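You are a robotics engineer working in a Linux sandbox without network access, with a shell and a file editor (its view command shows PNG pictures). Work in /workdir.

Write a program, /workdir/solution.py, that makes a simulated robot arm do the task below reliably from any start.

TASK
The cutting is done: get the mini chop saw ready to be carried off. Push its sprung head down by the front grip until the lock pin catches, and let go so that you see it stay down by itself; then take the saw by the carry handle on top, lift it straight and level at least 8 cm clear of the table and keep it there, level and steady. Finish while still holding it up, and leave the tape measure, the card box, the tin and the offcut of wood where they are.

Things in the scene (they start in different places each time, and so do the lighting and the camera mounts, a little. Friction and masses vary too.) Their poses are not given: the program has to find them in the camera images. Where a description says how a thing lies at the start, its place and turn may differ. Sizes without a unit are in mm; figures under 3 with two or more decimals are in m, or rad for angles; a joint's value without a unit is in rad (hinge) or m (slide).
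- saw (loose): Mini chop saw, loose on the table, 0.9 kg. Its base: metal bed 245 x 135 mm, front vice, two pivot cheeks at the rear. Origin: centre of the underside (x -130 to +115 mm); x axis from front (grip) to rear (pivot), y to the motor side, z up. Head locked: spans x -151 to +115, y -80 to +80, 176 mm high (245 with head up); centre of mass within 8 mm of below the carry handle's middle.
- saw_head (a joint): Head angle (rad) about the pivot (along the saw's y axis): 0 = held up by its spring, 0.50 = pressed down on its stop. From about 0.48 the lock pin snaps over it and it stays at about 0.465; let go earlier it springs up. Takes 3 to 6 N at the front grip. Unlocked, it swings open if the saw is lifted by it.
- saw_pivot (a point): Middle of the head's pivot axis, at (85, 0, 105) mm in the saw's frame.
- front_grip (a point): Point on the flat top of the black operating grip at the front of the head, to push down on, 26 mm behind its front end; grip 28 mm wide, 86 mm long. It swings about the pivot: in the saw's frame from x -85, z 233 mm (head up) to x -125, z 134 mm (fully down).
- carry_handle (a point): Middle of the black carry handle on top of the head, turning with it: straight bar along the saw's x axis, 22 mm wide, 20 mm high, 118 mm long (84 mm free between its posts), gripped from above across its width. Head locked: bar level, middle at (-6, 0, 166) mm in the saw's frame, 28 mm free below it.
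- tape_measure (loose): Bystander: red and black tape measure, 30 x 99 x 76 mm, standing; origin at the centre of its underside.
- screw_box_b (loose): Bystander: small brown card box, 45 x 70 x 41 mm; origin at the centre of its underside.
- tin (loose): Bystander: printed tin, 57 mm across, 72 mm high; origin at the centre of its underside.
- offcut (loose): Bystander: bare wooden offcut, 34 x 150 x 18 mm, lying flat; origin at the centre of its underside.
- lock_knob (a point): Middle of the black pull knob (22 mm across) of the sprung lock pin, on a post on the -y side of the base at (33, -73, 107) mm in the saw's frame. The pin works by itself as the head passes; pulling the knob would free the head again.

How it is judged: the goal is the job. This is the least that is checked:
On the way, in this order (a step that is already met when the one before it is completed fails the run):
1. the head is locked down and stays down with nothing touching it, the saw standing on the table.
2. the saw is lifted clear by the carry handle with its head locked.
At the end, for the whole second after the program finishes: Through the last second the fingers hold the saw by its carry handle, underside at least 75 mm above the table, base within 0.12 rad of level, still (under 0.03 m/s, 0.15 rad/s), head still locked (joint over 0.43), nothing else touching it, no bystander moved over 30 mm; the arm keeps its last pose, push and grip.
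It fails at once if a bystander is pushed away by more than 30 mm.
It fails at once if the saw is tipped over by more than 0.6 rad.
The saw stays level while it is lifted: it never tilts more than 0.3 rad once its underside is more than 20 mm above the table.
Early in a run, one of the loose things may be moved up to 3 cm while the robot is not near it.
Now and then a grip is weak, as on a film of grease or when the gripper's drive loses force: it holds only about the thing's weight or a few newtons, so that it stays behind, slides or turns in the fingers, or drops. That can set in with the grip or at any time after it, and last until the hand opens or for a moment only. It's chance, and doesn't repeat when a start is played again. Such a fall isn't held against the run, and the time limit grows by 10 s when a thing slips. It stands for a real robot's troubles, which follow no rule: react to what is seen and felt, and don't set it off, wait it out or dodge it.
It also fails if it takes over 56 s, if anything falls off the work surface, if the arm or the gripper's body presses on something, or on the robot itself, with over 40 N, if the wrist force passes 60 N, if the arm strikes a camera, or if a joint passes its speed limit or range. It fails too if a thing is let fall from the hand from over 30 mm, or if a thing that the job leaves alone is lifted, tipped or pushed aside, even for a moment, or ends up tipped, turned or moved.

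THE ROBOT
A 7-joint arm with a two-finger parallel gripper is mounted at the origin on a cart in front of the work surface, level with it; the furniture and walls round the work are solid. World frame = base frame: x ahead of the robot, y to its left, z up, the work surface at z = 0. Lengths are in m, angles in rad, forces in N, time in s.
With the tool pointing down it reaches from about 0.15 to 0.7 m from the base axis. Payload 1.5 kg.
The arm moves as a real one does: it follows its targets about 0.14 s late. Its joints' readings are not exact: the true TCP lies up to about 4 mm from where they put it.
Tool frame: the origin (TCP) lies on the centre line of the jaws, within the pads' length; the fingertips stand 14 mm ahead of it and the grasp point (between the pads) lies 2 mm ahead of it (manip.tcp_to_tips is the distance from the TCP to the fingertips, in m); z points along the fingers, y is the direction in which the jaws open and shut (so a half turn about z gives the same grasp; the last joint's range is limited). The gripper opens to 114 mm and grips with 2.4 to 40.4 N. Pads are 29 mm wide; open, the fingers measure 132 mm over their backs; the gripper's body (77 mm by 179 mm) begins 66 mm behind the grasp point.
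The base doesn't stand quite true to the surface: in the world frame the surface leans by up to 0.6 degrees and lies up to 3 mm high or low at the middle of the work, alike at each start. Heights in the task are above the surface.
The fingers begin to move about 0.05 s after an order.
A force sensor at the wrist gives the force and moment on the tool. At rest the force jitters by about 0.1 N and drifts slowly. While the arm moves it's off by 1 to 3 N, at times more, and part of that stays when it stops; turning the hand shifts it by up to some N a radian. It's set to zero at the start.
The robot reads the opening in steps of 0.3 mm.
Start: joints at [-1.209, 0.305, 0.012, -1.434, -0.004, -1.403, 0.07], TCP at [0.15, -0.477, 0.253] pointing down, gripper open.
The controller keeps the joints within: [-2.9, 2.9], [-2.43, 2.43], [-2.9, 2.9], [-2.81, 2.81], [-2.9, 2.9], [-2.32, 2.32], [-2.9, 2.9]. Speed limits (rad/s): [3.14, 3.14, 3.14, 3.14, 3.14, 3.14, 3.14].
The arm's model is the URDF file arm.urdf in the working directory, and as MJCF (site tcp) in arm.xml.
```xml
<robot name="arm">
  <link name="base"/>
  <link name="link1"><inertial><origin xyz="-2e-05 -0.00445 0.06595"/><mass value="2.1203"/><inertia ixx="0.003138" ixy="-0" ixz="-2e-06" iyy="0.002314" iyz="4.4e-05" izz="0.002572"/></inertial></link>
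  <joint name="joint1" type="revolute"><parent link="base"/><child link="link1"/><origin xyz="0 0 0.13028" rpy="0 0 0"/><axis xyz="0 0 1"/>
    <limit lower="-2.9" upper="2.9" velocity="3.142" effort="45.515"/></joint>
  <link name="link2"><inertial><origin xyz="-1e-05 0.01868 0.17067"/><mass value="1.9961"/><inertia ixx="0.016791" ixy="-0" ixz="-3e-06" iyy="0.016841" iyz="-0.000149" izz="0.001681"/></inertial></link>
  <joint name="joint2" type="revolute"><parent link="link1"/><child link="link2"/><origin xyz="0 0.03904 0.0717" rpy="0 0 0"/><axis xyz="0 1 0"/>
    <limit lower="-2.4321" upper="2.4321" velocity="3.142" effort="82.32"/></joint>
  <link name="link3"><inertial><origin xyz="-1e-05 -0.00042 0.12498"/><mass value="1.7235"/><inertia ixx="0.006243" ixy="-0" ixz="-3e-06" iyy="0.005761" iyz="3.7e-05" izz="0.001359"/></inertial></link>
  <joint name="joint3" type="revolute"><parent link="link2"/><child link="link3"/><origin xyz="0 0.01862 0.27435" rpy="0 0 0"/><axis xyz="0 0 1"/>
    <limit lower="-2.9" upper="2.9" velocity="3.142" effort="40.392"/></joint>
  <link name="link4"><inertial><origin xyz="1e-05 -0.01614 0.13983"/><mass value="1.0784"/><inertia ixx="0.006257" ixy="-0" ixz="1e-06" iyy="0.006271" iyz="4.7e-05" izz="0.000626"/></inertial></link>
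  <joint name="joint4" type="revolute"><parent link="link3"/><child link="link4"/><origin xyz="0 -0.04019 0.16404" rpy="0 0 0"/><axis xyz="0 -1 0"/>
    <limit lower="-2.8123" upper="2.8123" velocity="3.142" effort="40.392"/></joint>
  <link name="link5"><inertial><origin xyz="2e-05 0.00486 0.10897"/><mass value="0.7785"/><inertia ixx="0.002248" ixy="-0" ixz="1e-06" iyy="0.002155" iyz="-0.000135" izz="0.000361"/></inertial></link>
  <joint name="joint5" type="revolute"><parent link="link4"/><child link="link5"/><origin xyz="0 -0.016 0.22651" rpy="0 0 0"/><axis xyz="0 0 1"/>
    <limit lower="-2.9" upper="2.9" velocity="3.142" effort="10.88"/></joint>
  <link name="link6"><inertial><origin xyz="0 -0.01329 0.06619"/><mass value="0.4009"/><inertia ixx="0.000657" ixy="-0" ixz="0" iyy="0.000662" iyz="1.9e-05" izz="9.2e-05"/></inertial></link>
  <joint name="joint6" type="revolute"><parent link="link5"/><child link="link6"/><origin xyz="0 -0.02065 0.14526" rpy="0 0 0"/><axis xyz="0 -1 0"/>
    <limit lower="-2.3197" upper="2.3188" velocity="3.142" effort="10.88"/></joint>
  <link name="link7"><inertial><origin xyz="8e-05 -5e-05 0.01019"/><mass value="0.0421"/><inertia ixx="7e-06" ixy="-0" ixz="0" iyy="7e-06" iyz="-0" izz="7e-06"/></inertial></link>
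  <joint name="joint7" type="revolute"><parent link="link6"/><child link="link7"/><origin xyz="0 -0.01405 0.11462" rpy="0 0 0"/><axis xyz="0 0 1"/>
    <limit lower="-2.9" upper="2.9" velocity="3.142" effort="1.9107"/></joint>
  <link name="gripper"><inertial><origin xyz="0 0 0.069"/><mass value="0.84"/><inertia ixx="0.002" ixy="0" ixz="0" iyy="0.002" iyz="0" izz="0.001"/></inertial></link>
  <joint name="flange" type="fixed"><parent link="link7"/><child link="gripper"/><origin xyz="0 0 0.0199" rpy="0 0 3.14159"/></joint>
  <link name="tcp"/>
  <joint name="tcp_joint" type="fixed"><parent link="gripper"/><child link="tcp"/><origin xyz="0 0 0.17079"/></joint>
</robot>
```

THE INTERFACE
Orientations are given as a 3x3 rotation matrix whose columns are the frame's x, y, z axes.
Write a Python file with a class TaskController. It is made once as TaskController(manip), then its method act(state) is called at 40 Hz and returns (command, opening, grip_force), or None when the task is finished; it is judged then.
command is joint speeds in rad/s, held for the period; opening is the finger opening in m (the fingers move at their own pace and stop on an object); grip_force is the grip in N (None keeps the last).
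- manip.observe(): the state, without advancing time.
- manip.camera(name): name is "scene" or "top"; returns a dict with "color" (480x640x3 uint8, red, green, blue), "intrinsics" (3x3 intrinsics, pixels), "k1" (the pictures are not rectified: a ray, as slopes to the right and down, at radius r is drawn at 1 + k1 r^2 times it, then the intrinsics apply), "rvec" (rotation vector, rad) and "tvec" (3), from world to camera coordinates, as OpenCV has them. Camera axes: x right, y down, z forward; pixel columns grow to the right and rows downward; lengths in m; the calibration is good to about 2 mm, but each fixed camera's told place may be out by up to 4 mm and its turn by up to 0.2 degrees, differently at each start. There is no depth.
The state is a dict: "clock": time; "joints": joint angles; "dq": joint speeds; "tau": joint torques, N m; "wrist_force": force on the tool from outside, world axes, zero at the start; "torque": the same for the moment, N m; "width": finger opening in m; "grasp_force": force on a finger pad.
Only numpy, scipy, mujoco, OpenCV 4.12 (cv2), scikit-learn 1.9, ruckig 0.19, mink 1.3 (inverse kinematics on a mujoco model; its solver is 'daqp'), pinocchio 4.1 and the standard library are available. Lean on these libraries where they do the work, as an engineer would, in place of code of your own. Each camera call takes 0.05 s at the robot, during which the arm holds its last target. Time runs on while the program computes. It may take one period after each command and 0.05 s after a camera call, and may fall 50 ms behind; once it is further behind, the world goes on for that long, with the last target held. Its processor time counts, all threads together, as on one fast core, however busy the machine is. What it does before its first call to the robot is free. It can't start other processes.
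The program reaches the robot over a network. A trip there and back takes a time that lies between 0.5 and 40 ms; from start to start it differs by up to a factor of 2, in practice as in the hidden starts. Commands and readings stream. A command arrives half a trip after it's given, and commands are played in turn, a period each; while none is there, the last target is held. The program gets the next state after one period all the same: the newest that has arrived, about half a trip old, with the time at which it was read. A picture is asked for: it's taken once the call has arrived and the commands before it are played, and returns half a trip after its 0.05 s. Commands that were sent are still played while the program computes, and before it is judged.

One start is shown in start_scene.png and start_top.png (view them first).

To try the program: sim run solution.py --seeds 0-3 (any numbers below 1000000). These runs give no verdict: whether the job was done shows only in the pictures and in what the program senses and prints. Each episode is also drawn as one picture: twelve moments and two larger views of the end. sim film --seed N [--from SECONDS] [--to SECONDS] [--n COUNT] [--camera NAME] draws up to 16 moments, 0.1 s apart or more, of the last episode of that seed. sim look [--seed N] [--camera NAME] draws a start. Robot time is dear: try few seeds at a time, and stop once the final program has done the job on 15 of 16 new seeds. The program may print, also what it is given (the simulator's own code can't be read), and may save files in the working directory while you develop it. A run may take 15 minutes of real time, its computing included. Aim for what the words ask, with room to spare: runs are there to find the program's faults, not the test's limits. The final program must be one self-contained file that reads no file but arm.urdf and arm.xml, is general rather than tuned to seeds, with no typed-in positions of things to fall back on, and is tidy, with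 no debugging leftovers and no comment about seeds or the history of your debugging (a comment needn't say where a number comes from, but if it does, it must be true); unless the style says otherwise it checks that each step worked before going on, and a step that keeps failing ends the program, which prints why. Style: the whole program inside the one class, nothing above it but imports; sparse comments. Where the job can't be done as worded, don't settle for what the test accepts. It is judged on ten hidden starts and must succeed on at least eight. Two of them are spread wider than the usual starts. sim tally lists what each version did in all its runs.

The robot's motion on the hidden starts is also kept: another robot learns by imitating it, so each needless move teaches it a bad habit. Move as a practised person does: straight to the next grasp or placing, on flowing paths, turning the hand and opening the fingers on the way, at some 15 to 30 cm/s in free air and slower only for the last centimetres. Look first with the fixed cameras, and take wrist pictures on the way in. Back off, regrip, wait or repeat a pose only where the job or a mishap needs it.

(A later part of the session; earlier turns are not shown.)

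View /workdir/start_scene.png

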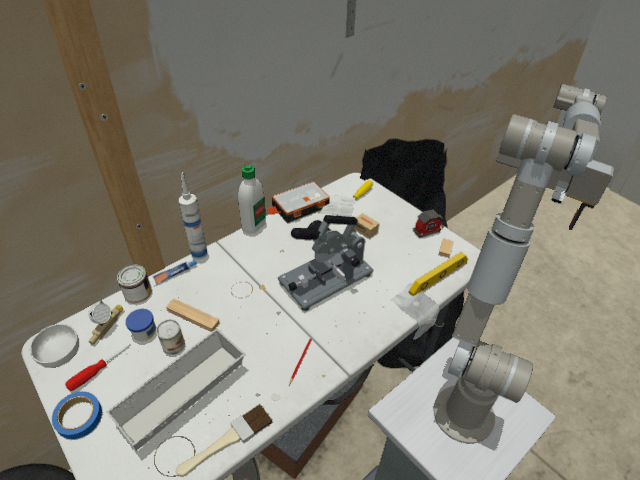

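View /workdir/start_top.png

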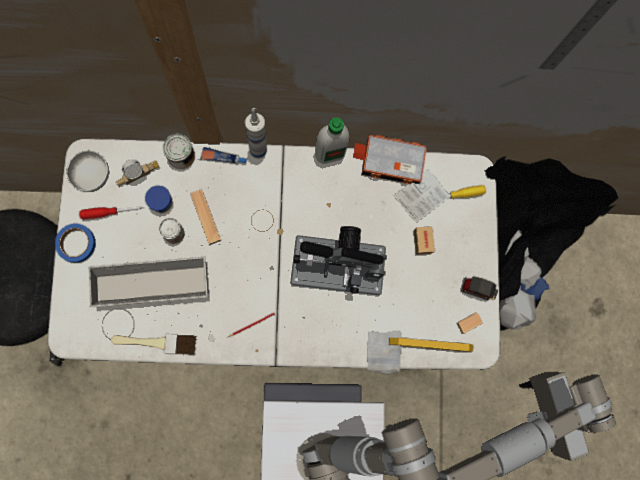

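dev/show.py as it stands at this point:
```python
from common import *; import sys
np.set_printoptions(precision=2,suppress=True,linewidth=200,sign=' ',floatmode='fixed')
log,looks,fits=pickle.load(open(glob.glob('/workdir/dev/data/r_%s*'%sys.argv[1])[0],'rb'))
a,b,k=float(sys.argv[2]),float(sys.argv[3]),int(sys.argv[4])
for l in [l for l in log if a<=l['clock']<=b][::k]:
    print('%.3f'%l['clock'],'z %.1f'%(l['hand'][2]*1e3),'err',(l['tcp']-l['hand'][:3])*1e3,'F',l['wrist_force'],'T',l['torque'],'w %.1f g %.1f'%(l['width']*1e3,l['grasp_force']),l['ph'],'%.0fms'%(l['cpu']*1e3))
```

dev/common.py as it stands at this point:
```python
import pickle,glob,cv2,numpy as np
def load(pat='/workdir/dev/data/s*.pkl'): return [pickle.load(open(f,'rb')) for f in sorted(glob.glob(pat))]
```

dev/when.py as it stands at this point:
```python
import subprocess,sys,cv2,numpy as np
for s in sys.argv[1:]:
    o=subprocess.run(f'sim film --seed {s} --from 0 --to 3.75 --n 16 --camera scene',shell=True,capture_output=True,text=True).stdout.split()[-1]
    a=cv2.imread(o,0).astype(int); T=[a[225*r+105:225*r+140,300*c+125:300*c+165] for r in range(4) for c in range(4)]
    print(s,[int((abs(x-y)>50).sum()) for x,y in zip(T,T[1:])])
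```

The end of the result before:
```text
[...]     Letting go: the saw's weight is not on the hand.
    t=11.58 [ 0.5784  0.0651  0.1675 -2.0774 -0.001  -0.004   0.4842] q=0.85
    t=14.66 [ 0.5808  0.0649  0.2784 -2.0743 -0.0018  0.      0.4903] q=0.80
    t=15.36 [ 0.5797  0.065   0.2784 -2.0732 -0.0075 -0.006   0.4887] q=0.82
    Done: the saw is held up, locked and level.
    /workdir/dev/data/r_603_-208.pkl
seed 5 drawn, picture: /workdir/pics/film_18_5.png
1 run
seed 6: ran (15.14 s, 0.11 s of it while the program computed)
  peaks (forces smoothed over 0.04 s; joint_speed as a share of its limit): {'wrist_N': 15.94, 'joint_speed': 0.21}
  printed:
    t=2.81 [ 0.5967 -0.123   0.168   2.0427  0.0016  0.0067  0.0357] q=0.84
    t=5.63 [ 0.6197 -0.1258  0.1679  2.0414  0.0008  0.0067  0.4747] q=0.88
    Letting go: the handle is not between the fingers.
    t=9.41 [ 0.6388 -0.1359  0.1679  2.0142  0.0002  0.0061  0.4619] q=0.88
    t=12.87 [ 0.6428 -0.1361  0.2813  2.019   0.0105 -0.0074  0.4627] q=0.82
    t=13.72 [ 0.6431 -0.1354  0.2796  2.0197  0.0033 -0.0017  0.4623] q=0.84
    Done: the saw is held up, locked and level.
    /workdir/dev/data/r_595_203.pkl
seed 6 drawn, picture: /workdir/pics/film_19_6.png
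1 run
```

```bash
cd /workdir; sed -i 's/--from 0 --to 3.75/--from 2.5 --to 5.5/' dev/when.py; python dev/when.py 5 6; cat > dev/zoom.py <<'E'
import cv2,numpy as np,sys,subprocess
o=subprocess.run('sim film --seed %s --from %s --to %s --n 16 --camera scene'%tuple(sys.argv[1:4]),shell=True,capture_output=True,text=True).stdout.split()[-1]
a=cv2.imread(o); x0=int(sys.argv[4])
t=[cv2.resize(a[225*r+55:225*r+145,300*c+x0:300*c+x0+90],None,fx=4,fy=4,interpolation=cv2.INTER_CUBIC) for r in range(4) for c in range(4)]
cv2.imwrite(sys.argv[5],np.vstack([np.hstack(t[i:i+4]) for i in range(0,16,4)]))
E
python dev/zoom.py 5 3.4 5.65 100 /tmp/a.png; python dev/zoom.py 6 8.0 11 120 /tmp/b.png; cd dev; python show.py 603 3.4 5.4 3;  python show.py 603 10 12.6 3; python show.py 595 8.4 10.5 3
```

View /tmp/a.png

View /tmp/b.png

```text
5 [116, 81, 56, 65, 29, 9, 450, 22, 25, 36, 36, 1, 17, 18, 8]
6 [0, 0, 191, 1, 1, 7, 8, 7, 1, 6, 0, 0, 0, 0, 0]
3.400 z 278.5 err [-11.90  -8.36   7.47] F [-0.41 -1.52 -0.64] T [-0.03 -0.03  0.06] w 0.3 g 0.0 lock_head/follow 0ms
3.475 z 278.3 err [-7.82 -2.88  6.86] F [-0.95 -0.69 -0.78] T [ 0.01 -0.05  0.06] w 0.3 g 0.0 lock_head/follow 0ms
3.550 z 278.3 err [-4.62  0.40  6.45] F [ 0.44 -1.76 -0.39] T [-0.03 -0.01  0.06] w 0.3 g 0.0 lock_head/press/press/follow 57ms
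3.725 z 278.1 err [-2.14  0.75  6.13] F [ 0.35 -1.00 -0.14] T [-0.03  0.00  0.06] w 0.3 g 0.0 lock_head/press/press/follow 0ms
3.800 z 276.9 err [-4.68  0.99  6.43] F [ 0.01 -1.55 -0.33] T [-0.04  0.01  0.07] w 0.3 g 0.0 lock_head/press/press/follow 0ms
3.875 z 274.2 err [-10.48   0.93   7.58] F [ 0.05 -0.56 -0.76] T [ 0.00  0.03  0.06] w 0.3 g 0.0 lock_head/press/press/follow 0ms
3.950 z 269.3 err [-13.72  -1.13  10.10] F [-0.65 -1.03  0.24] T [-0.03  0.01  0.05] w 0.3 g 0.0 lock_head/press/press/follow 0ms
4.025 z 262.9 err [-14.44  -4.65  12.78] F [ 0.74 -1.50  0.29] T [-0.06  0.03  0.06] w 0.3 g 0.0 lock_head/press/press/follow 0ms
4.100 z 255.6 err [-12.06  -8.85  14.44] F [-0.64 -1.25  0.14] T [-0.04 -0.00  0.05] w 0.3 g 0.0 lock_head/press/press/follow 1ms
4.175 z 247.8 err [ -8.78 -13.47  15.22] F [-0.09 -1.68  0.35] T [-0.03  0.01  0.06] w 0.3 g 0.0 lock_head/press/press/follow 0ms
4.250 z 239.8 err [ -5.89 -15.57  15.66] F [ 1.12 -0.44  0.48] T [-0.04 -0.03  0.06] w 0.3 g 0.0 lock_head/press/press/follow 0ms
4.325 z 231.5 err [ -4.82 -15.01  15.98] F [ 0.29 -1.16  0.67] T [-0.04 -0.02  0.05] w 0.3 g 0.0 lock_head/press/press/follow 1ms
4.400 z 223.0 err [ -3.96 -14.13  16.51] F [ 1.08 -1.19 -0.02] T [-0.05  0.00  0.06] w 0.3 g 0.0 lock_head/press/press/follow 0ms
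4.475 z 214.3 err [ -2.62 -12.57  17.94] F [-0.24  0.21 -0.61] T [-0.05 -0.01  0.07] w 0.3 g 0.0 lock_head/press/press/follow 1ms
4.550 z 208.5 err [-0.75 -9.63 16.46] F [-0.76 -1.80  0.23] T [-0.05 -0.03  0.06] w 0.3 g 0.0 lock_head/rise_clear/follow 0ms
4.625 z 209.3 err [ 0.93 -4.61  6.92] F [ 1.71 -0.24 -0.94] T [-0.01 -0.05  0.06] w 0.3 g 0.0 lock_head/rise_clear/follow 0ms
4.700 z 212.7 err [ 0.87 -0.18 -2.14] F [ 0.03 -1.24 -1.01] T [-0.03 -0.00  0.07] w 0.3 g 0.0 lock_head/rise_clear/follow 1ms
4.775 z 219.5 err [  0.76   1.70 -10.04] F [-0.51 -1.04 -0.39] T [-0.03 -0.03  0.06] w 0.3 g 0.0 lock_head/rise_clear/follow 0ms
4.850 z 229.6 err [ -0.46   0.14 -18.61] F [-1.03 -0.44 -1.73] T [-0.04 -0.00  0.04] w 0.3 g 0.0 lock_head/rise_clear/follow 0ms
4.925 z 241.4 err [ -0.53  -1.07 -23.92] F [-0.42 -0.49 -2.15] T [-0.05  0.00  0.07] w 0.3 g 0.0 lock_head/rise_clear/follow 0ms
5.000 z 253.4 err [  0.37  -1.91 -26.03] F [-0.90 -0.54 -1.60] T [-0.03 -0.01  0.05] w 0.3 g 0.0 lock_head/rise_clear/follow 0ms
5.075 z 264.3 err [  1.05  -1.88 -25.63] F [-0.27  1.03 -0.96] T [-0.01 -0.01  0.04] w 0.3 g 0.0 lock_head/rise_clear/follow 1ms
5.150 z 272.3 err [  1.31  -1.53 -22.00] F [ 1.36 -0.09  0.49] T [-0.02 -0.01  0.06] w 0.3 g 0.0 lock_head/rise_clear/follow 0ms
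5.225 z 276.8 err [  1.41  -1.34 -16.08] F [ 0.08 -1.32  0.19] T [-0.03 -0.01  0.07] w 0.3 g 0.0 lock_head/rise_clear/follow 0ms
5.300 z 278.3 err [ 1.42 -1.29 -9.57] F [ 0.69 -1.71 -0.97] T [-0.02 -0.03  0.05] w 0.3 g 0.0 lock_head/rise_clear/follow 0ms
5.375 z 278.4 err [ 1.37 -1.36 -4.78] F [-0.37 -0.82 -0.29] T [-0.04 -0.03  0.05] w 0.3 g 0.0 lock_head/press/press/follow 54ms
10.008 z 167.6 err [ 0.92 -2.19  2.72] F [ 0.11 -1.31 -0.31] T [-0.04 -0.03  0.05] w 44.2 g 0.0 grasp_handle/wait 0ms
10.083 z 167.6 err [ 0.87 -1.99  1.98] F [ 0.01 -1.51 -0.27] T [-0.03 -0.02  0.05] w 35.8 g 0.0 grasp_handle/wait 0ms
10.158 z 167.6 err [ 0.81 -1.74  1.45] F [ 0.15 -1.28 -0.38] T [-0.04 -0.03  0.05] w 27.4 g 0.0 grasp_handle/wait 0ms
10.233 z 167.6 err [ 0.54 -1.31  1.17] F [ 0.11 -1.21  0.01] T [-0.05  0.08  0.05] w 22.4 g 40.0 grasp_handle/wait 1ms
10.308 z 167.7 err [ 0.54 -1.31  1.03] F [-0.39 -1.38  0.98] T [-0.10  0.07 -0.04] w 22.1 g 40.0 lift/follow 0ms
10.383 z 168.4 err [ 0.55 -1.28  0.23] F [-0.36 -1.65  1.25] T [-0.14  0.10 -0.00] w 22.1 g 40.0 lift/follow 0ms
10.458 z 170.3 err [ 0.56 -1.28 -1.60] F [-0.46 -1.86  1.10] T [-0.15  0.10  0.00] w 22.1 g 40.0 lift/follow 1ms
10.533 z 173.2 err [ 0.53 -1.29 -4.54] F [ 0.42 -1.60  0.68] T [-0.14 -0.04 -0.04] w 22.1 g 40.0 lift/follow 0ms
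10.608 z 177.3 err [ 0.52 -1.31 -8.51] F [ 0.07 -2.02 -1.23] T [-0.22 -0.05 -0.05] w 22.4 g 40.0 lift/follow 0ms
10.683 z 182.5 err [  0.03  -1.27 -12.99] F [ 0.98 -1.82 -6.14] T [-0.22 -0.26 -0.00] w 22.4 g 40.0 lift/follow 0ms
10.758 z 188.7 err [ -0.85  -0.55 -16.67] F [ 1.23 -1.42 -5.44] T [-0.21 -0.19  0.00] w 22.4 g 40.0 lift/follow 0ms
10.833 z 196.1 err [ -0.24  -0.51 -19.48] F [ 1.35 -1.81 -6.24] T [-0.20 -0.28  0.00] w 22.4 g 40.0 lift/follow 0ms
10.908 z 204.6 err [ -0.00  -0.28 -20.64] F [ 0.20 -1.85 -5.53] T [-0.18 -0.24  0.01] w 22.4 g 40.0 lift/follow 0ms
10.983 z 214.2 err [  0.32  -0.18 -21.39] F [ 0.81 -1.20 -4.08] T [-0.15 -0.24 -0.01] w 22.1 g 40.0 lift/follow 0ms
11.058 z 217.5 err [  0.11   0.16 -13.65] F [ 0.99 -0.62  0.05] T [-0.02 -0.01  0.05] w 10.6 g 0.0 set_down/wait 0ms
11.133 z 217.5 err [-0.24  0.64 -3.56] F [-0.24 -0.78  0.94] T [-0.05  0.03  0.06] w 8.7 g 0.0 set_down/wait 0ms
11.208 z 217.5 err [ 0.51  1.35  0.60] F [ 0.46 -1.51 -0.21] T [-0.05 -0.02  0.07] w 15.9 g 0.0 set_down/wait 0ms
11.283 z 217.5 err [ 0.56  1.85  1.27] F [-0.15 -1.13 -0.69] T [-0.05 -0.04  0.05] w 23.9 g 0.0 set_down/wait 0ms
11.358 z 217.5 err [ 0.19  2.08  1.32] F [ 0.20 -1.11 -0.71] T [-0.04 -0.03  0.06] w 32.3 g 0.0 set_down/wait 0ms
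11.433 z 217.5 err [ 0.10  2.16  1.32] F [-0.34 -1.49 -0.34] T [-0.03 -0.03  0.06] w 40.7 g 0.0 set_down/wait 0ms
11.508 z 217.5 err [ 0.10  2.09  1.32] F [ 0.04 -0.95 -0.67] T [-0.03 -0.03  0.05] w 49.1 g 0.0 set_down/wait 0ms
11.583 z 217.5 err [ 0.13  1.81  1.32] F [ 0.47 -0.84 -0.63] T [-0.03 -0.04  0.05] w 57.5 g 0.0 grasp_handle/follow 43ms
11.758 z 217.3 err [-0.15  1.01  1.52] F [-0.39 -1.22 -0.53] T [-0.04  0.00  0.06] w 61.9 g 0.0 grasp_handle/follow 0ms
11.833 z 214.2 err [-0.53  1.15  4.77] F [-0.27 -0.96 -0.34] T [-0.04  0.00  0.04] w 61.9 g 0.0 grasp_handle/follow 0ms
11.908 z 207.5 err [-0.54  0.83 11.42] F [-0.10 -1.60 -0.54] T [-0.03  0.00  0.05] w 61.9 g 0.0 grasp_handle/follow 0ms
11.983 z 198.1 err [  1.27   0.42  19.99] F [ 0.29 -1.12  0.45] T [-0.05 -0.00  0.04] w 61.9 g 0.0 grasp_handle/follow 0ms
12.058 z 187.7 err [  3.82   0.42  24.26] F [ 1.49 -0.16  0.05] T [-0.05 -0.10  0.06] w 61.9 g 0.0 grasp_handle/follow 0ms
12.133 z 178.2 err [ 1.94 -0.06 23.82] F [ 1.42 -0.60  0.89] T [-0.04 -0.01  0.06] w 61.9 g 0.0 grasp_handle/follow 0ms
12.208 z 171.6 err [ 0.33 -0.37 19.69] F [ 0.32 -1.56  0.65] T [-0.02  0.03  0.05] w 61.9 g 0.0 grasp_handle/follow 0ms
12.283 z 168.3 err [ 0.95 -0.30 13.61] F [ 0.63 -0.89 -1.06] T [-0.05 -0.00  0.06] w 61.9 g 0.0 grasp_handle/follow 0ms
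12.358 z 167.5 err [ 1.18 -0.24  7.31] F [ 0.41 -0.89 -0.62] T [-0.02 -0.00  0.03] w 61.9 g 0.0 grasp_handle/follow 0ms
12.433 z 167.5 err [ 0.99 -0.28  3.30] F [-0.07 -1.24 -0.70] T [-0.04 -0.02  0.06] w 61.9 g 0.0 grasp_handle/wait 0ms
12.508 z 167.5 err [ 0.96 -0.31  1.69] F [-0.27 -1.16 -0.45] T [-0.03 -0.01  0.05] w 59.4 g 0.0 grasp_handle/wait 0ms
12.583 z 167.5 err [ 0.97 -0.32  1.18] F [-0.14 -1.23 -0.24] T [-0.04  0.02  0.06] w 52.6 g 0.0 grasp_handle/wait 0ms
8.408 z 261.1 err [  1.63  -1.08 -19.89] F [-0.75  0.60 -8.92] T [-0.04 -0.01  0.00] w 21.8 g 40.0 lift/follow 0ms
8.483 z 266.6 err [  1.77  -0.73 -17.25] F [-0.12  0.33 -8.14] T [ 0.01 -0.07  0.01] w 21.8 g 40.0 lift/follow 0ms
8.558 z 271.0 err [  1.21  -0.72 -14.28] F [-0.07  0.81 -7.97] T [-0.05  0.02  0.01] w 21.8 g 40.0 lift/follow 0ms
8.633 z 274.4 err [  0.86  -0.86 -11.35] F [-0.74 -0.18 -8.68] T [ 0.02 -0.01 -0.00] w 21.8 g 40.0 lift/follow 0ms
8.708 z 276.6 err [ 0.83 -1.23 -8.55] F [-0.28  0.02 -7.05] T [-0.04 -0.00 -0.00] w 21.8 g 40.0 lift/follow 0ms
8.783 z 277.7 err [ 1.05 -1.81 -4.62] F [ 0.02  0.35 -3.77] T [ 0.00  0.04 -0.01] w 22.1 g 40.0 lift/follow 0ms
8.858 z 277.9 err [ 0.77 -2.33 -0.80] F [-0.66  0.01 -0.16] T [ 0.02  0.01  0.01] w 17.7 g 0.0 set_down/wait 1ms
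8.933 z 277.9 err [ 1.07 -2.97  2.48] F [-0.56 -0.22 -0.01] T [-0.02  0.01 -0.01] w 7.8 g 0.0 set_down/wait 0ms
9.008 z 277.9 err [ 0.95 -2.52  2.64] F [ 0.17  0.41 -0.21] T [ 0.02  0.00 -0.01] w 14.0 g 0.0 set_down/wait 0ms
9.083 z 277.9 err [ 0.83 -2.48  2.80] F [-0.01  0.30  0.10] T [ 0.02 -0.01 -0.00] w 22.1 g 0.0 set_down/wait 0ms
9.158 z 277.9 err [ 0.79 -2.54  2.69] F [-0.15  0.09 -0.61] T [ 0.02 -0.01  0.01] w 30.5 g 0.0 set_down/wait 1ms
9.233 z 277.9 err [ 0.69 -2.72  2.68] F [-0.27 -0.27 -0.71] T [ 0.02  0.01  0.01] w 38.9 g 0.0 set_down/wait 0ms
9.308 z 277.9 err [ 0.71 -2.61  2.77] F [-0.22 -0.12 -0.13] T [ 0.02 -0.00  0.00] w 47.3 g 0.0 set_down/wait 0ms
9.383 z 277.9 err [ 0.69 -2.65  2.70] F [-0.05 -0.36 -0.79] T [ 0.01 -0.01  0.02] w 56.0 g 0.0 set_down/wait 0ms
9.567 z 277.9 err [ 0.24 -2.44  1.80] F [ 0.16  0.28 -0.37] T [ 0.01 -0.00  0.01] w 61.9 g 0.0 grasp_handle/follow 1ms
9.642 z 277.9 err [-1.90 -1.30  0.89] F [-0.37  0.12 -0.31] T [ 0.03  0.02 -0.01] w 61.9 g 0.0 grasp_handle/follow 0ms
9.717 z 277.1 err [-6.67  1.21  0.07] F [-0.44 -0.10 -0.94] T [ 0.01  0.00 -0.00] w 61.9 g 0.0 grasp_handle/follow 0ms
9.792 z 271.2 err [-11.51   4.10   4.40] F [-1.40  0.30  0.18] T [ 0.05  0.13 -0.00] w 61.9 g 0.0 grasp_handle/follow 0ms
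9.867 z 259.7 err [-8.27  4.47 14.15] F [-0.74  0.74 -0.01] T [ 0.03  0.00 -0.00] w 61.9 g 0.0 grasp_handle/follow 0ms
9.942 z 246.4 err [-3.84  3.79 21.28] F [-0.04  0.19 -0.26] T [-0.00 -0.09 -0.01] w 61.9 g 0.0 grasp_handle/follow 0ms
10.017 z 233.0 err [-0.65  2.57 26.02] F [-0.04  0.20  0.32] T [ 0.01 -0.02 -0.00] w 61.9 g 0.0 grasp_handle/follow 1ms
10.092 z 219.5 err [  0.86   1.23  27.76] F [-0.99  0.55  0.98] T [ 0.02  0.02 -0.01] w 61.9 g 0.0 grasp_handle/follow 0ms
10.167 z 206.0 err [ 1.61 -0.17 28.20] F [ 0.24  0.46  0.52] T [ 0.02  0.01  0.00] w 61.9 g 0.0 grasp_handle/follow 0ms
10.242 z 192.9 err [ 1.90 -1.62 28.02] F [-0.23 -0.44  1.28] T [ 0.03  0.01  0.01] w 61.9 g 0.0 grasp_handle/follow 0ms
10.317 z 181.8 err [ 2.06 -2.35 25.80] F [-0.91 -0.41 -0.29] T [ 0.03  0.02  0.01] w 61.9 g 0.0 grasp_handle/follow 0ms
10.392 z 174.0 err [ 2.25 -2.16 20.84] F [-1.35  0.08 -1.93] T [ 0.02  0.01  0.00] w 61.9 g 0.0 grasp_handle/follow 0ms
10.467 z 169.5 err [ 2.19 -2.24 14.37] F [-0.29  0.92 -0.50] T [ 0.02  0.00 -0.00] w 61.9 g 0.0 grasp_handle/follow 0ms
```

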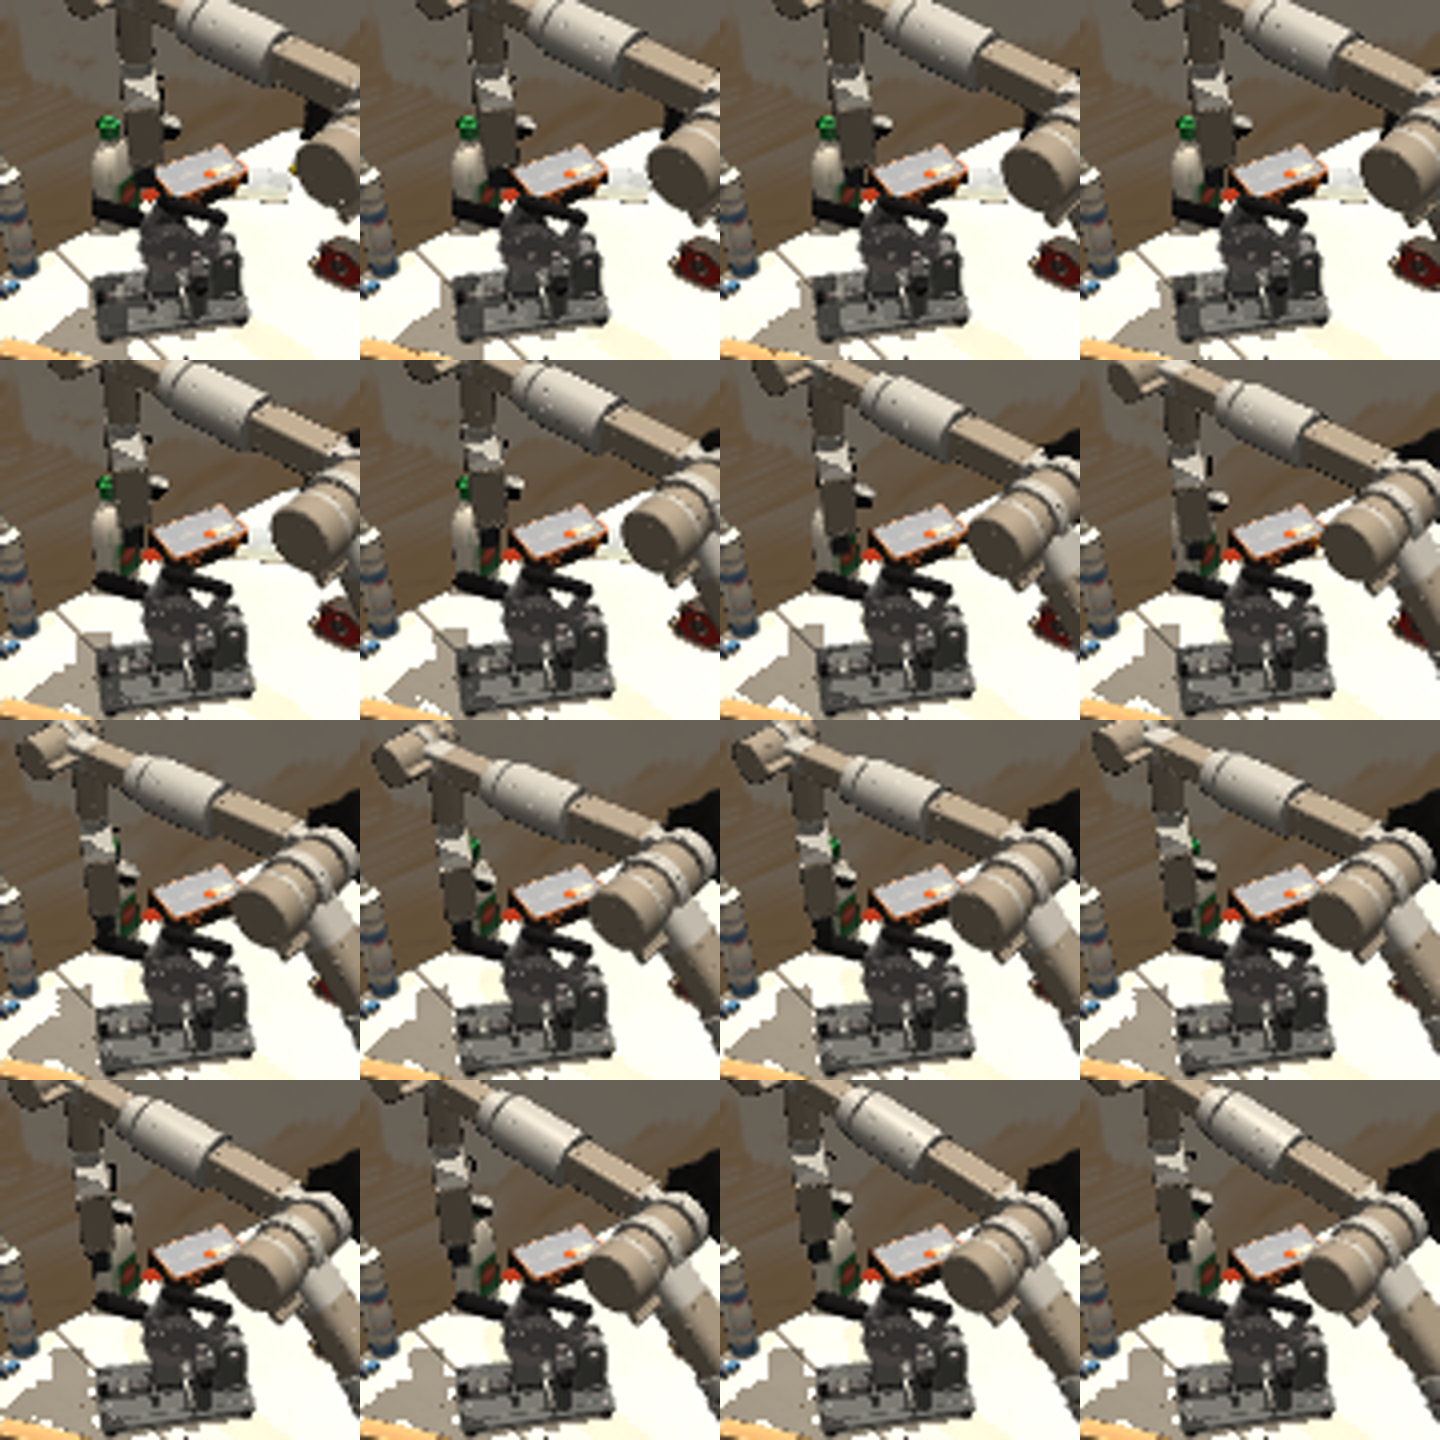

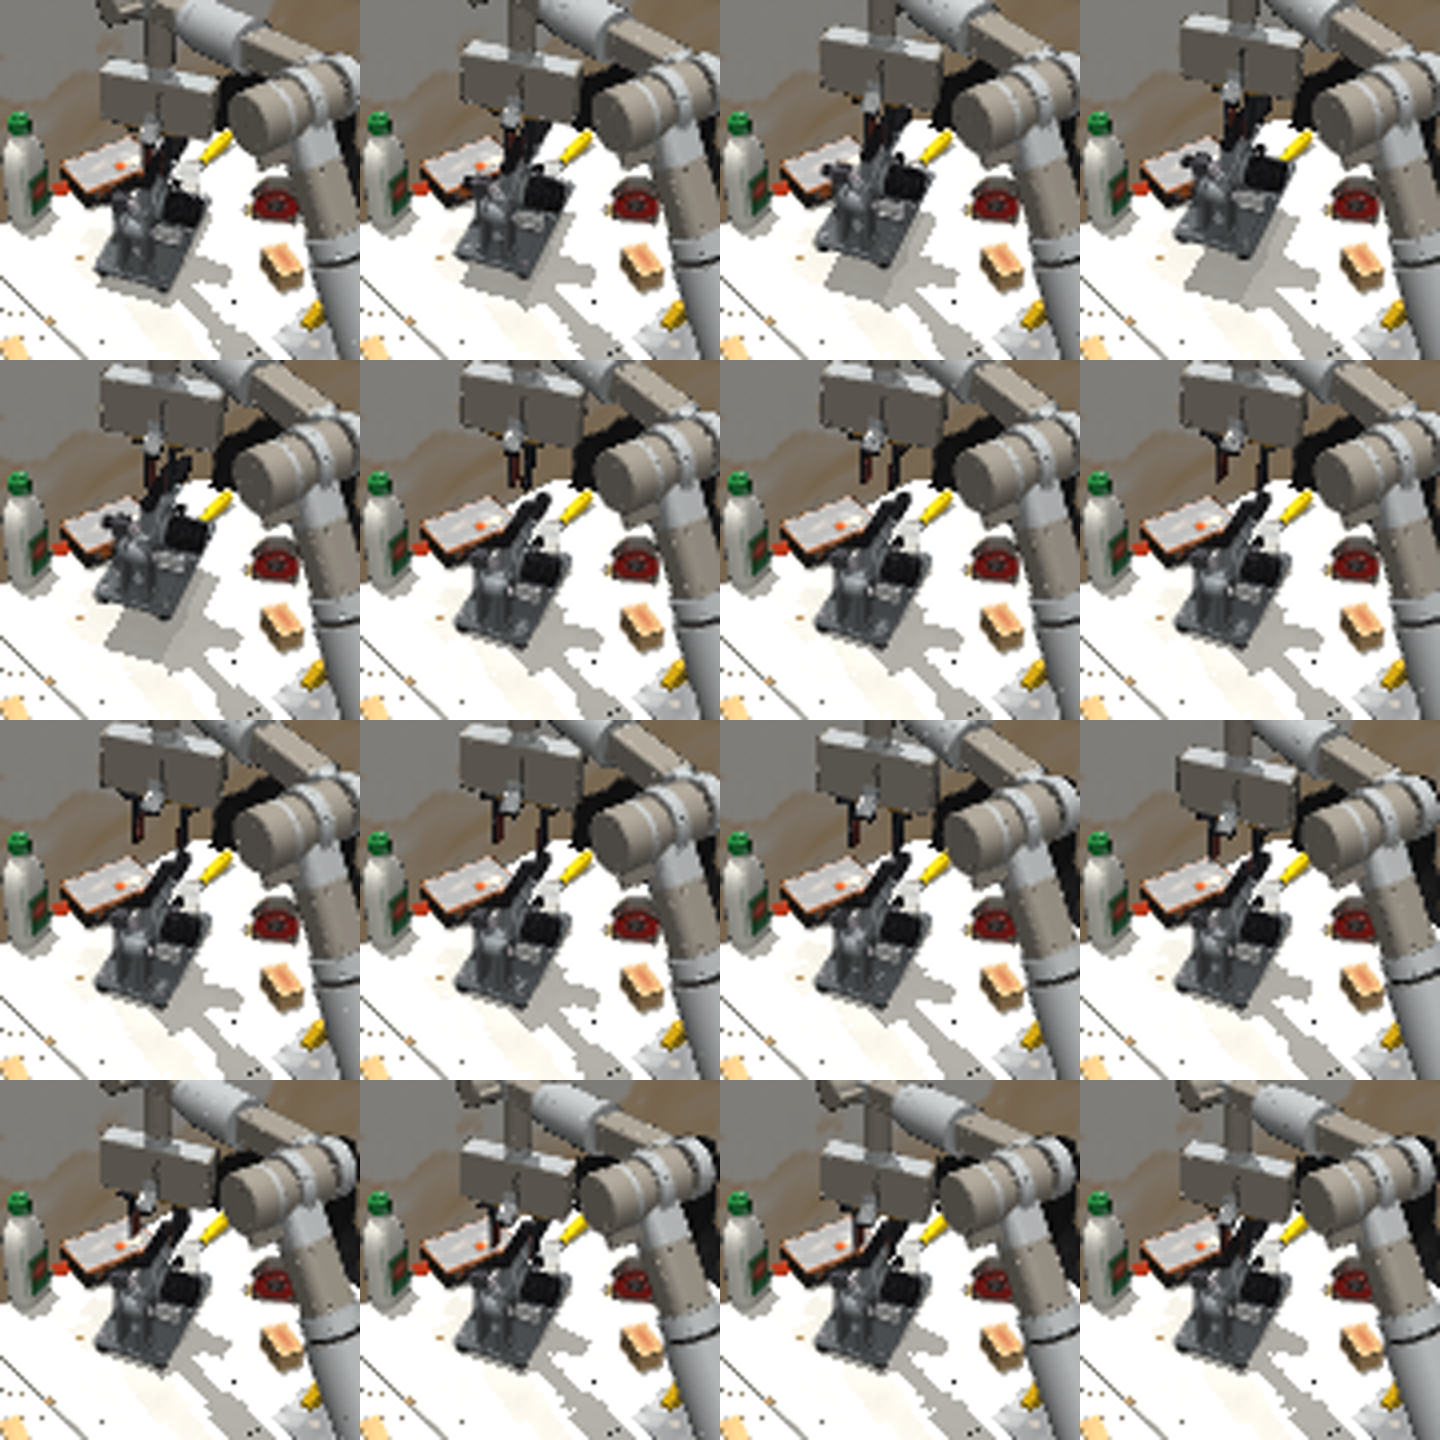

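```bash
cd /workdir/dev; python - <<'E'
from common import *
np.set_printoptions(precision=2,suppress=True,linewidth=200,sign=' ',floatmode='fixed')
log,looks,fits=pickle.load(open('data/r_603_-208.pkl','rb'))
for l in log[120:260:3]: print('%.2f'%l['clock'],'r %.3f z %.3f'%(np.hypot(*l['hand'][:2]),l['hand'][2]),l['q'],l['cmd'],'lean %.3f'%(l['q'][1]-l['q'][3]-l['q'][5]-np.pi))
E
```

```text
3.17 r 0.614 z 0.280 [ 0.17  0.58  0.00 -0.94 -0.00 -1.62 -0.81] [ 0.18  0.35 -0.00  0.54  0.00 -0.19 -0.36] lean -0.000
3.25 r 0.621 z 0.280 [ 0.18  0.60  0.00 -0.91 -0.00 -1.63 -0.84] [ 0.13  0.27 -0.00  0.42  0.00 -0.15 -0.27] lean -0.000
3.33 r 0.627 z 0.279 [ 0.19  0.62  0.00 -0.88 -0.00 -1.64 -0.85] [ 0.09  0.18 -0.00  0.29  0.00 -0.11 -0.18] lean -0.000
3.40 r 0.630 z 0.278 [ 0.20  0.63  0.00 -0.87 -0.00 -1.65 -0.86] [ 0.04  0.09 -0.00  0.15  0.00 -0.05 -0.09] lean -0.000
3.48 r 0.631 z 0.278 [ 0.20  0.63  0.00 -0.86 -0.00 -1.65 -0.86] [ 0.01  0.02 -0.00  0.03  0.00 -0.01 -0.02] lean -0.000
3.55 r 0.631 z 0.278 [ 0.20  0.63  0.00 -0.86 -0.00 -1.65 -0.86] [-0.02  0.04  0.01 -0.00  0.01  0.01 -0.01] lean -0.000
3.73 r 0.632 z 0.278 [ 0.20  0.64  0.00 -0.86 -0.00 -1.65 -0.86] [-0.02  0.08  0.01  0.07  0.01 -0.01 -0.02] lean -0.000
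3.80 r 0.635 z 0.277 [ 0.20  0.64  0.00 -0.85 -0.00 -1.65 -0.87] [-0.04  0.18  0.00  0.22  0.00 -0.05 -0.04] lean -0.000
3.88 r 0.641 z 0.274 [ 0.19  0.66  0.00 -0.82 -0.00 -1.66 -0.87] [-0.04  0.29  0.00  0.36  0.00 -0.07 -0.04] lean -0.000
3.95 r 0.649 z 0.269 [ 0.19  0.69  0.00 -0.79 -0.00 -1.66 -0.87] [-0.01  0.33  0.00  0.35  0.00 -0.03 -0.01] lean -0.000
4.03 r 0.656 z 0.263 [ 0.19  0.71  0.00 -0.77 -0.00 -1.66 -0.87] [ 0.04  0.27  0.00  0.22  0.00  0.04  0.03] lean -0.000
4.10 r 0.662 z 0.256 [ 0.20  0.72  0.00 -0.76 -0.00 -1.65 -0.87] [ 0.06  0.21  0.00  0.10  0.00  0.11  0.06] lean -0.000
4.17 r 0.667 z 0.248 [ 0.20  0.74  0.00 -0.76 -0.00 -1.64 -0.86] [ 0.07  0.17  0.00  0.02  0.00  0.15  0.07] lean 0.000
4.25 r 0.671 z 0.240 [ 0.21  0.75  0.00 -0.76 -0.00 -1.63 -0.85] [ 0.08  0.15  0.00 -0.03  0.00  0.18  0.08] lean 0.000
4.33 r 0.674 z 0.232 [ 0.21  0.76  0.00 -0.76 -0.00 -1.62 -0.85] [ 0.07  0.13  0.00 -0.06  0.00  0.19  0.07] lean 0.000
4.40 r 0.677 z 0.223 [ 0.22  0.77  0.00 -0.77 -0.00 -1.60 -0.84] [ 0.07  0.12  0.00 -0.08  0.00  0.21  0.07] lean 0.000
4.47 r 0.680 z 0.214 [ 0.23  0.78  0.00 -0.78 -0.00 -1.59 -0.84] [ 0.07  0.12  0.00 -0.10  0.00  0.22  0.07] lean 0.000
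4.55 r 0.682 z 0.208 [ 0.23  0.78  0.00 -0.78 -0.00 -1.57 -0.84] [-0.00  0.00  0.00  0.00  0.00 -0.00 -0.00] lean -0.000
4.62 r 0.682 z 0.209 [ 0.23  0.78  0.00 -0.78 -0.00 -1.58 -0.84] [-0.00  0.00  0.00  0.05  0.00 -0.05 -0.00] lean -0.000
4.70 r 0.682 z 0.213 [ 0.23  0.78  0.00 -0.77 -0.00 -1.59 -0.84] [-0.00  0.00  0.00  0.17  0.00 -0.17 -0.00] lean -0.000
4.78 r 0.682 z 0.220 [ 0.23  0.78  0.00 -0.75 -0.00 -1.60 -0.84] [-0.00  0.01  0.00  0.30  0.00 -0.29 -0.00] lean -0.000
4.85 r 0.682 z 0.230 [ 0.23  0.79  0.00 -0.72 -0.00 -1.63 -0.84] [-0.00  0.03  0.00  0.45 -0.00 -0.42 -0.00] lean -0.000
4.92 r 0.682 z 0.241 [ 0.23  0.79  0.00 -0.68 -0.00 -1.67 -0.84] [-0.00  0.05  0.00  0.53 -0.00 -0.48 -0.00] lean -0.000
5.00 r 0.682 z 0.253 [ 0.23  0.79  0.00 -0.64 -0.00 -1.70 -0.84] [-0.00  0.08  0.00  0.57 -0.00 -0.50  0.00] lean -0.000
5.08 r 0.682 z 0.264 [ 0.23  0.80  0.00 -0.60 -0.00 -1.74 -0.84] [-0.00  0.09  0.00  0.53 -0.00 -0.44 -0.00] lean -0.000
5.15 r 0.682 z 0.272 [ 0.23  0.81  0.00 -0.57 -0.00 -1.77 -0.84] [-0.00  0.07  0.00  0.39 -0.00 -0.31 -0.00] lean -0.000
5.22 r 0.682 z 0.277 [ 0.23  0.81  0.00 -0.55 -0.00 -1.78 -0.84] [ 0.00  0.04 -0.00  0.20  0.00 -0.16 -0.00] lean -0.000
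5.30 r 0.682 z 0.278 [ 0.23  0.81  0.00 -0.54 -0.00 -1.79 -0.84] [ 0.00  0.01 -0.00  0.04  0.00 -0.03 -0.00] lean -0.000
5.38 r 0.682 z 0.278 [ 0.23  0.81  0.00 -0.54 -0.00 -1.79 -0.84] [ 0.01 -0.02 -0.00 -0.01 -0.00 -0.00 -0.00] lean 0.000
5.56 r 0.681 z 0.278 [ 0.23  0.81  0.00 -0.55 -0.00 -1.79 -0.84] [ 0.01 -0.09 -0.00 -0.16 -0.00  0.07 -0.00] lean 0.000
5.63 r 0.678 z 0.278 [ 0.23  0.79  0.00 -0.58 -0.00 -1.77 -0.84] [ 0.01 -0.26 -0.00 -0.50 -0.00  0.24  0.00] lean 0.000
5.71 r 0.671 z 0.277 [ 0.23  0.77 -0.00 -0.63  0.00 -1.75 -0.84] [ 0.02 -0.42 -0.00 -0.80  0.00  0.39  0.00] lean 0.000
5.78 r 0.662 z 0.275 [ 0.23  0.73 -0.00 -0.69  0.00 -1.71 -0.83] [ 0.03 -0.47 -0.00 -0.90  0.00  0.44  0.01] lean 0.000
5.86 r 0.653 z 0.273 [ 0.23  0.70 -0.00 -0.76  0.00 -1.68 -0.83] [ 0.03 -0.43 -0.00 -0.85  0.00  0.42  0.02] lean 0.000
5.93 r 0.644 z 0.270 [ 0.24  0.67 -0.00 -0.82  0.00 -1.65 -0.83] [ 0.05 -0.39 -0.00 -0.80  0.00  0.41  0.03] lean 0.000
6.01 r 0.635 z 0.266 [ 0.24  0.64 -0.00 -0.88  0.00 -1.62 -0.83] [ 0.07 -0.33 -0.00 -0.74  0.00  0.41  0.05] lean 0.000
6.08 r 0.629 z 0.259 [ 0.25  0.62 -0.00 -0.93  0.00 -1.59 -0.82] [ 0.09 -0.20 -0.00 -0.60 -0.00  0.40  0.08] lean 0.000
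6.16 r 0.627 z 0.251 [ 0.25  0.62 -0.00 -0.96  0.00 -1.56 -0.82] [ 0.10 -0.03  0.00 -0.35 -0.00  0.32  0.10] lean 0.000
6.23 r 0.628 z 0.243 [ 0.26  0.62 -0.00 -0.98  0.00 -1.54 -0.81] [ 0.09  0.07  0.00 -0.19 -0.00  0.26  0.09] lean 0.000
6.31 r 0.630 z 0.234 [ 0.27  0.63 -0.00 -0.99  0.00 -1.52 -0.80] [ 0.08  0.11  0.00 -0.12 -0.00  0.23  0.08] lean 0.000
6.38 r 0.633 z 0.226 [ 0.27  0.64 -0.00 -1.00  0.00 -1.51 -0.80] [ 0.08  0.12  0.00 -0.10 -0.00  0.22  0.08] lean 0.000
6.46 r 0.636 z 0.217 [ 0.28  0.65 -0.00 -1.00  0.00 -1.49 -0.79] [ 0.07  0.13  0.00 -0.09 -0.00  0.22  0.07] lean 0.000
6.53 r 0.639 z 0.208 [ 0.28  0.66 -0.00 -1.01  0.00 -1.48 -0.79] [ 0.06  0.13  0.00 -0.10 -0.00  0.22  0.06] lean 0.000
6.61 r 0.641 z 0.199 [ 0.29  0.67 -0.00 -1.02  0.00 -1.46 -0.78] [ 0.06  0.13  0.00 -0.10 -0.00  0.23  0.06] lean 0.000
6.68 r 0.644 z 0.190 [ 0.29  0.68 -0.00 -1.03  0.00 -1.44 -0.78] [ 0.05  0.12  0.00 -0.11 -0.00  0.24  0.05] lean 0.000
6.76 r 0.646 z 0.181 [ 0.30  0.69 -0.00 -1.03  0.00 -1.42 -0.77] [ 0.05  0.12  0.00 -0.12 -0.00  0.24  0.05] lean 0.000
6.83 r 0.648 z 0.172 [ 0.30  0.69 -0.00 -1.04  0.00 -1.40 -0.77] [ 0.04  0.11  0.00 -0.12 -0.00  0.22  0.04] lean 0.000
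```

```bash
cd /workdir/dev; cat > pk.py <<'E'
from common import *
np.set_printoptions(precision=2,suppress=True,linewidth=200,sign=' ',floatmode='fixed')
for f in sorted(glob.glob('data/r_*')):
    log,looks,fits=pickle.load(open(f,'rb'))
    dq=np.array([l['dq'] for l in log]); q=np.array([l['joints'] for l in log]); c=np.array([l['cmd'] for l in log[:-1]])
    i=np.abs(dq[:,6]).argmax()
    print(f,np.abs(dq).max(0),np.abs(c).max(0),log[i]['clock'],log[i]['ph'])
    for k in range(1,len(log)-4):
        if log[k]['grasp_force']>20 and log[k-1]['grasp_force']<20: print('    grasp: j7 err mrad',np.array([(l['joints']-l['q'])[6]*1e3 for l in log[k-3:k+4]]),'Tz',log[k+3]['torque'][2].round(2),'j5,j6 jump',(log[k+3]['joints']-log[k-3]['joints'])[4:6]*1e3)
E
python pk.py
```

```text
data/r_579_178.pkl [ 0.61  0.37  0.04  0.51  0.13  0.56  1.04] [ 0.62  0.39  0.03  0.53  0.01  0.42  0.66] 7.4417 grasp_handle/wait
    grasp: j7 err mrad [-1.42 -1.40 -1.39  2.25  2.75  2.46  2.56] Tz 0.0 j5,j6 jump [ 0.36 -0.74]
data/r_595_203.pkl [ 0.59  0.42  0.05  0.64  0.14  0.64  0.51] [ 0.59  0.43  0.03  0.67  0.01  0.49  0.50] 1.2333 lock_head/follow
    grasp: j7 err mrad [-0.74  2.04  8.77  7.72  7.58  8.21  7.93] Tz -0.04 j5,j6 jump [-2.35 -3.77]
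    grasp: j7 err mrad [-0.64  2.98  4.11  3.47  3.74  3.72  3.52] Tz -0.0 j5,j6 jump [-0.64 -6.80]
data/r_601_139.pkl [ 0.60  0.38  0.03  0.53  0.15  0.58  0.86] [ 0.61  0.39  0.03  0.55  0.00  0.38  0.84] 1.2583 lock_head/follow
    grasp: j7 err mrad [-1.18  1.77 -0.38  3.61  3.23  3.10  3.12] Tz -0.07 j5,j6 jump [-0.01 10.11]
data/r_603_-208.pkl [ 0.63  0.46  0.11  0.82  0.27  0.46  1.81] [ 0.64  0.47  0.03  0.90  0.01  0.50  0.52] 10.2083 grasp_handle/wait
    grasp: j7 err mrad [ 0.03  0.02  0.03  6.05  3.40  8.52  9.18] Tz -0.07 j5,j6 jump [ 0.09 -0.51]
    grasp: j7 err mrad [ 0.02  0.77  7.71  7.83  7.54  6.76  6.76] Tz -0.01 j5,j6 jump [ 1.48 -4.35]
data/r_605_-29.pkl [ 0.63  0.41  0.06  0.59  0.25  0.56  0.32] [ 0.63  0.43  0.03  0.62  0.01  0.43  0.18] 7.9667 lift/follow
    grasp: j7 err mrad [-0.18  2.28  1.07 -0.25 -0.08  0.40  0.00] Tz 0.0 j5,j6 jump [-4.71 -1.46]
```

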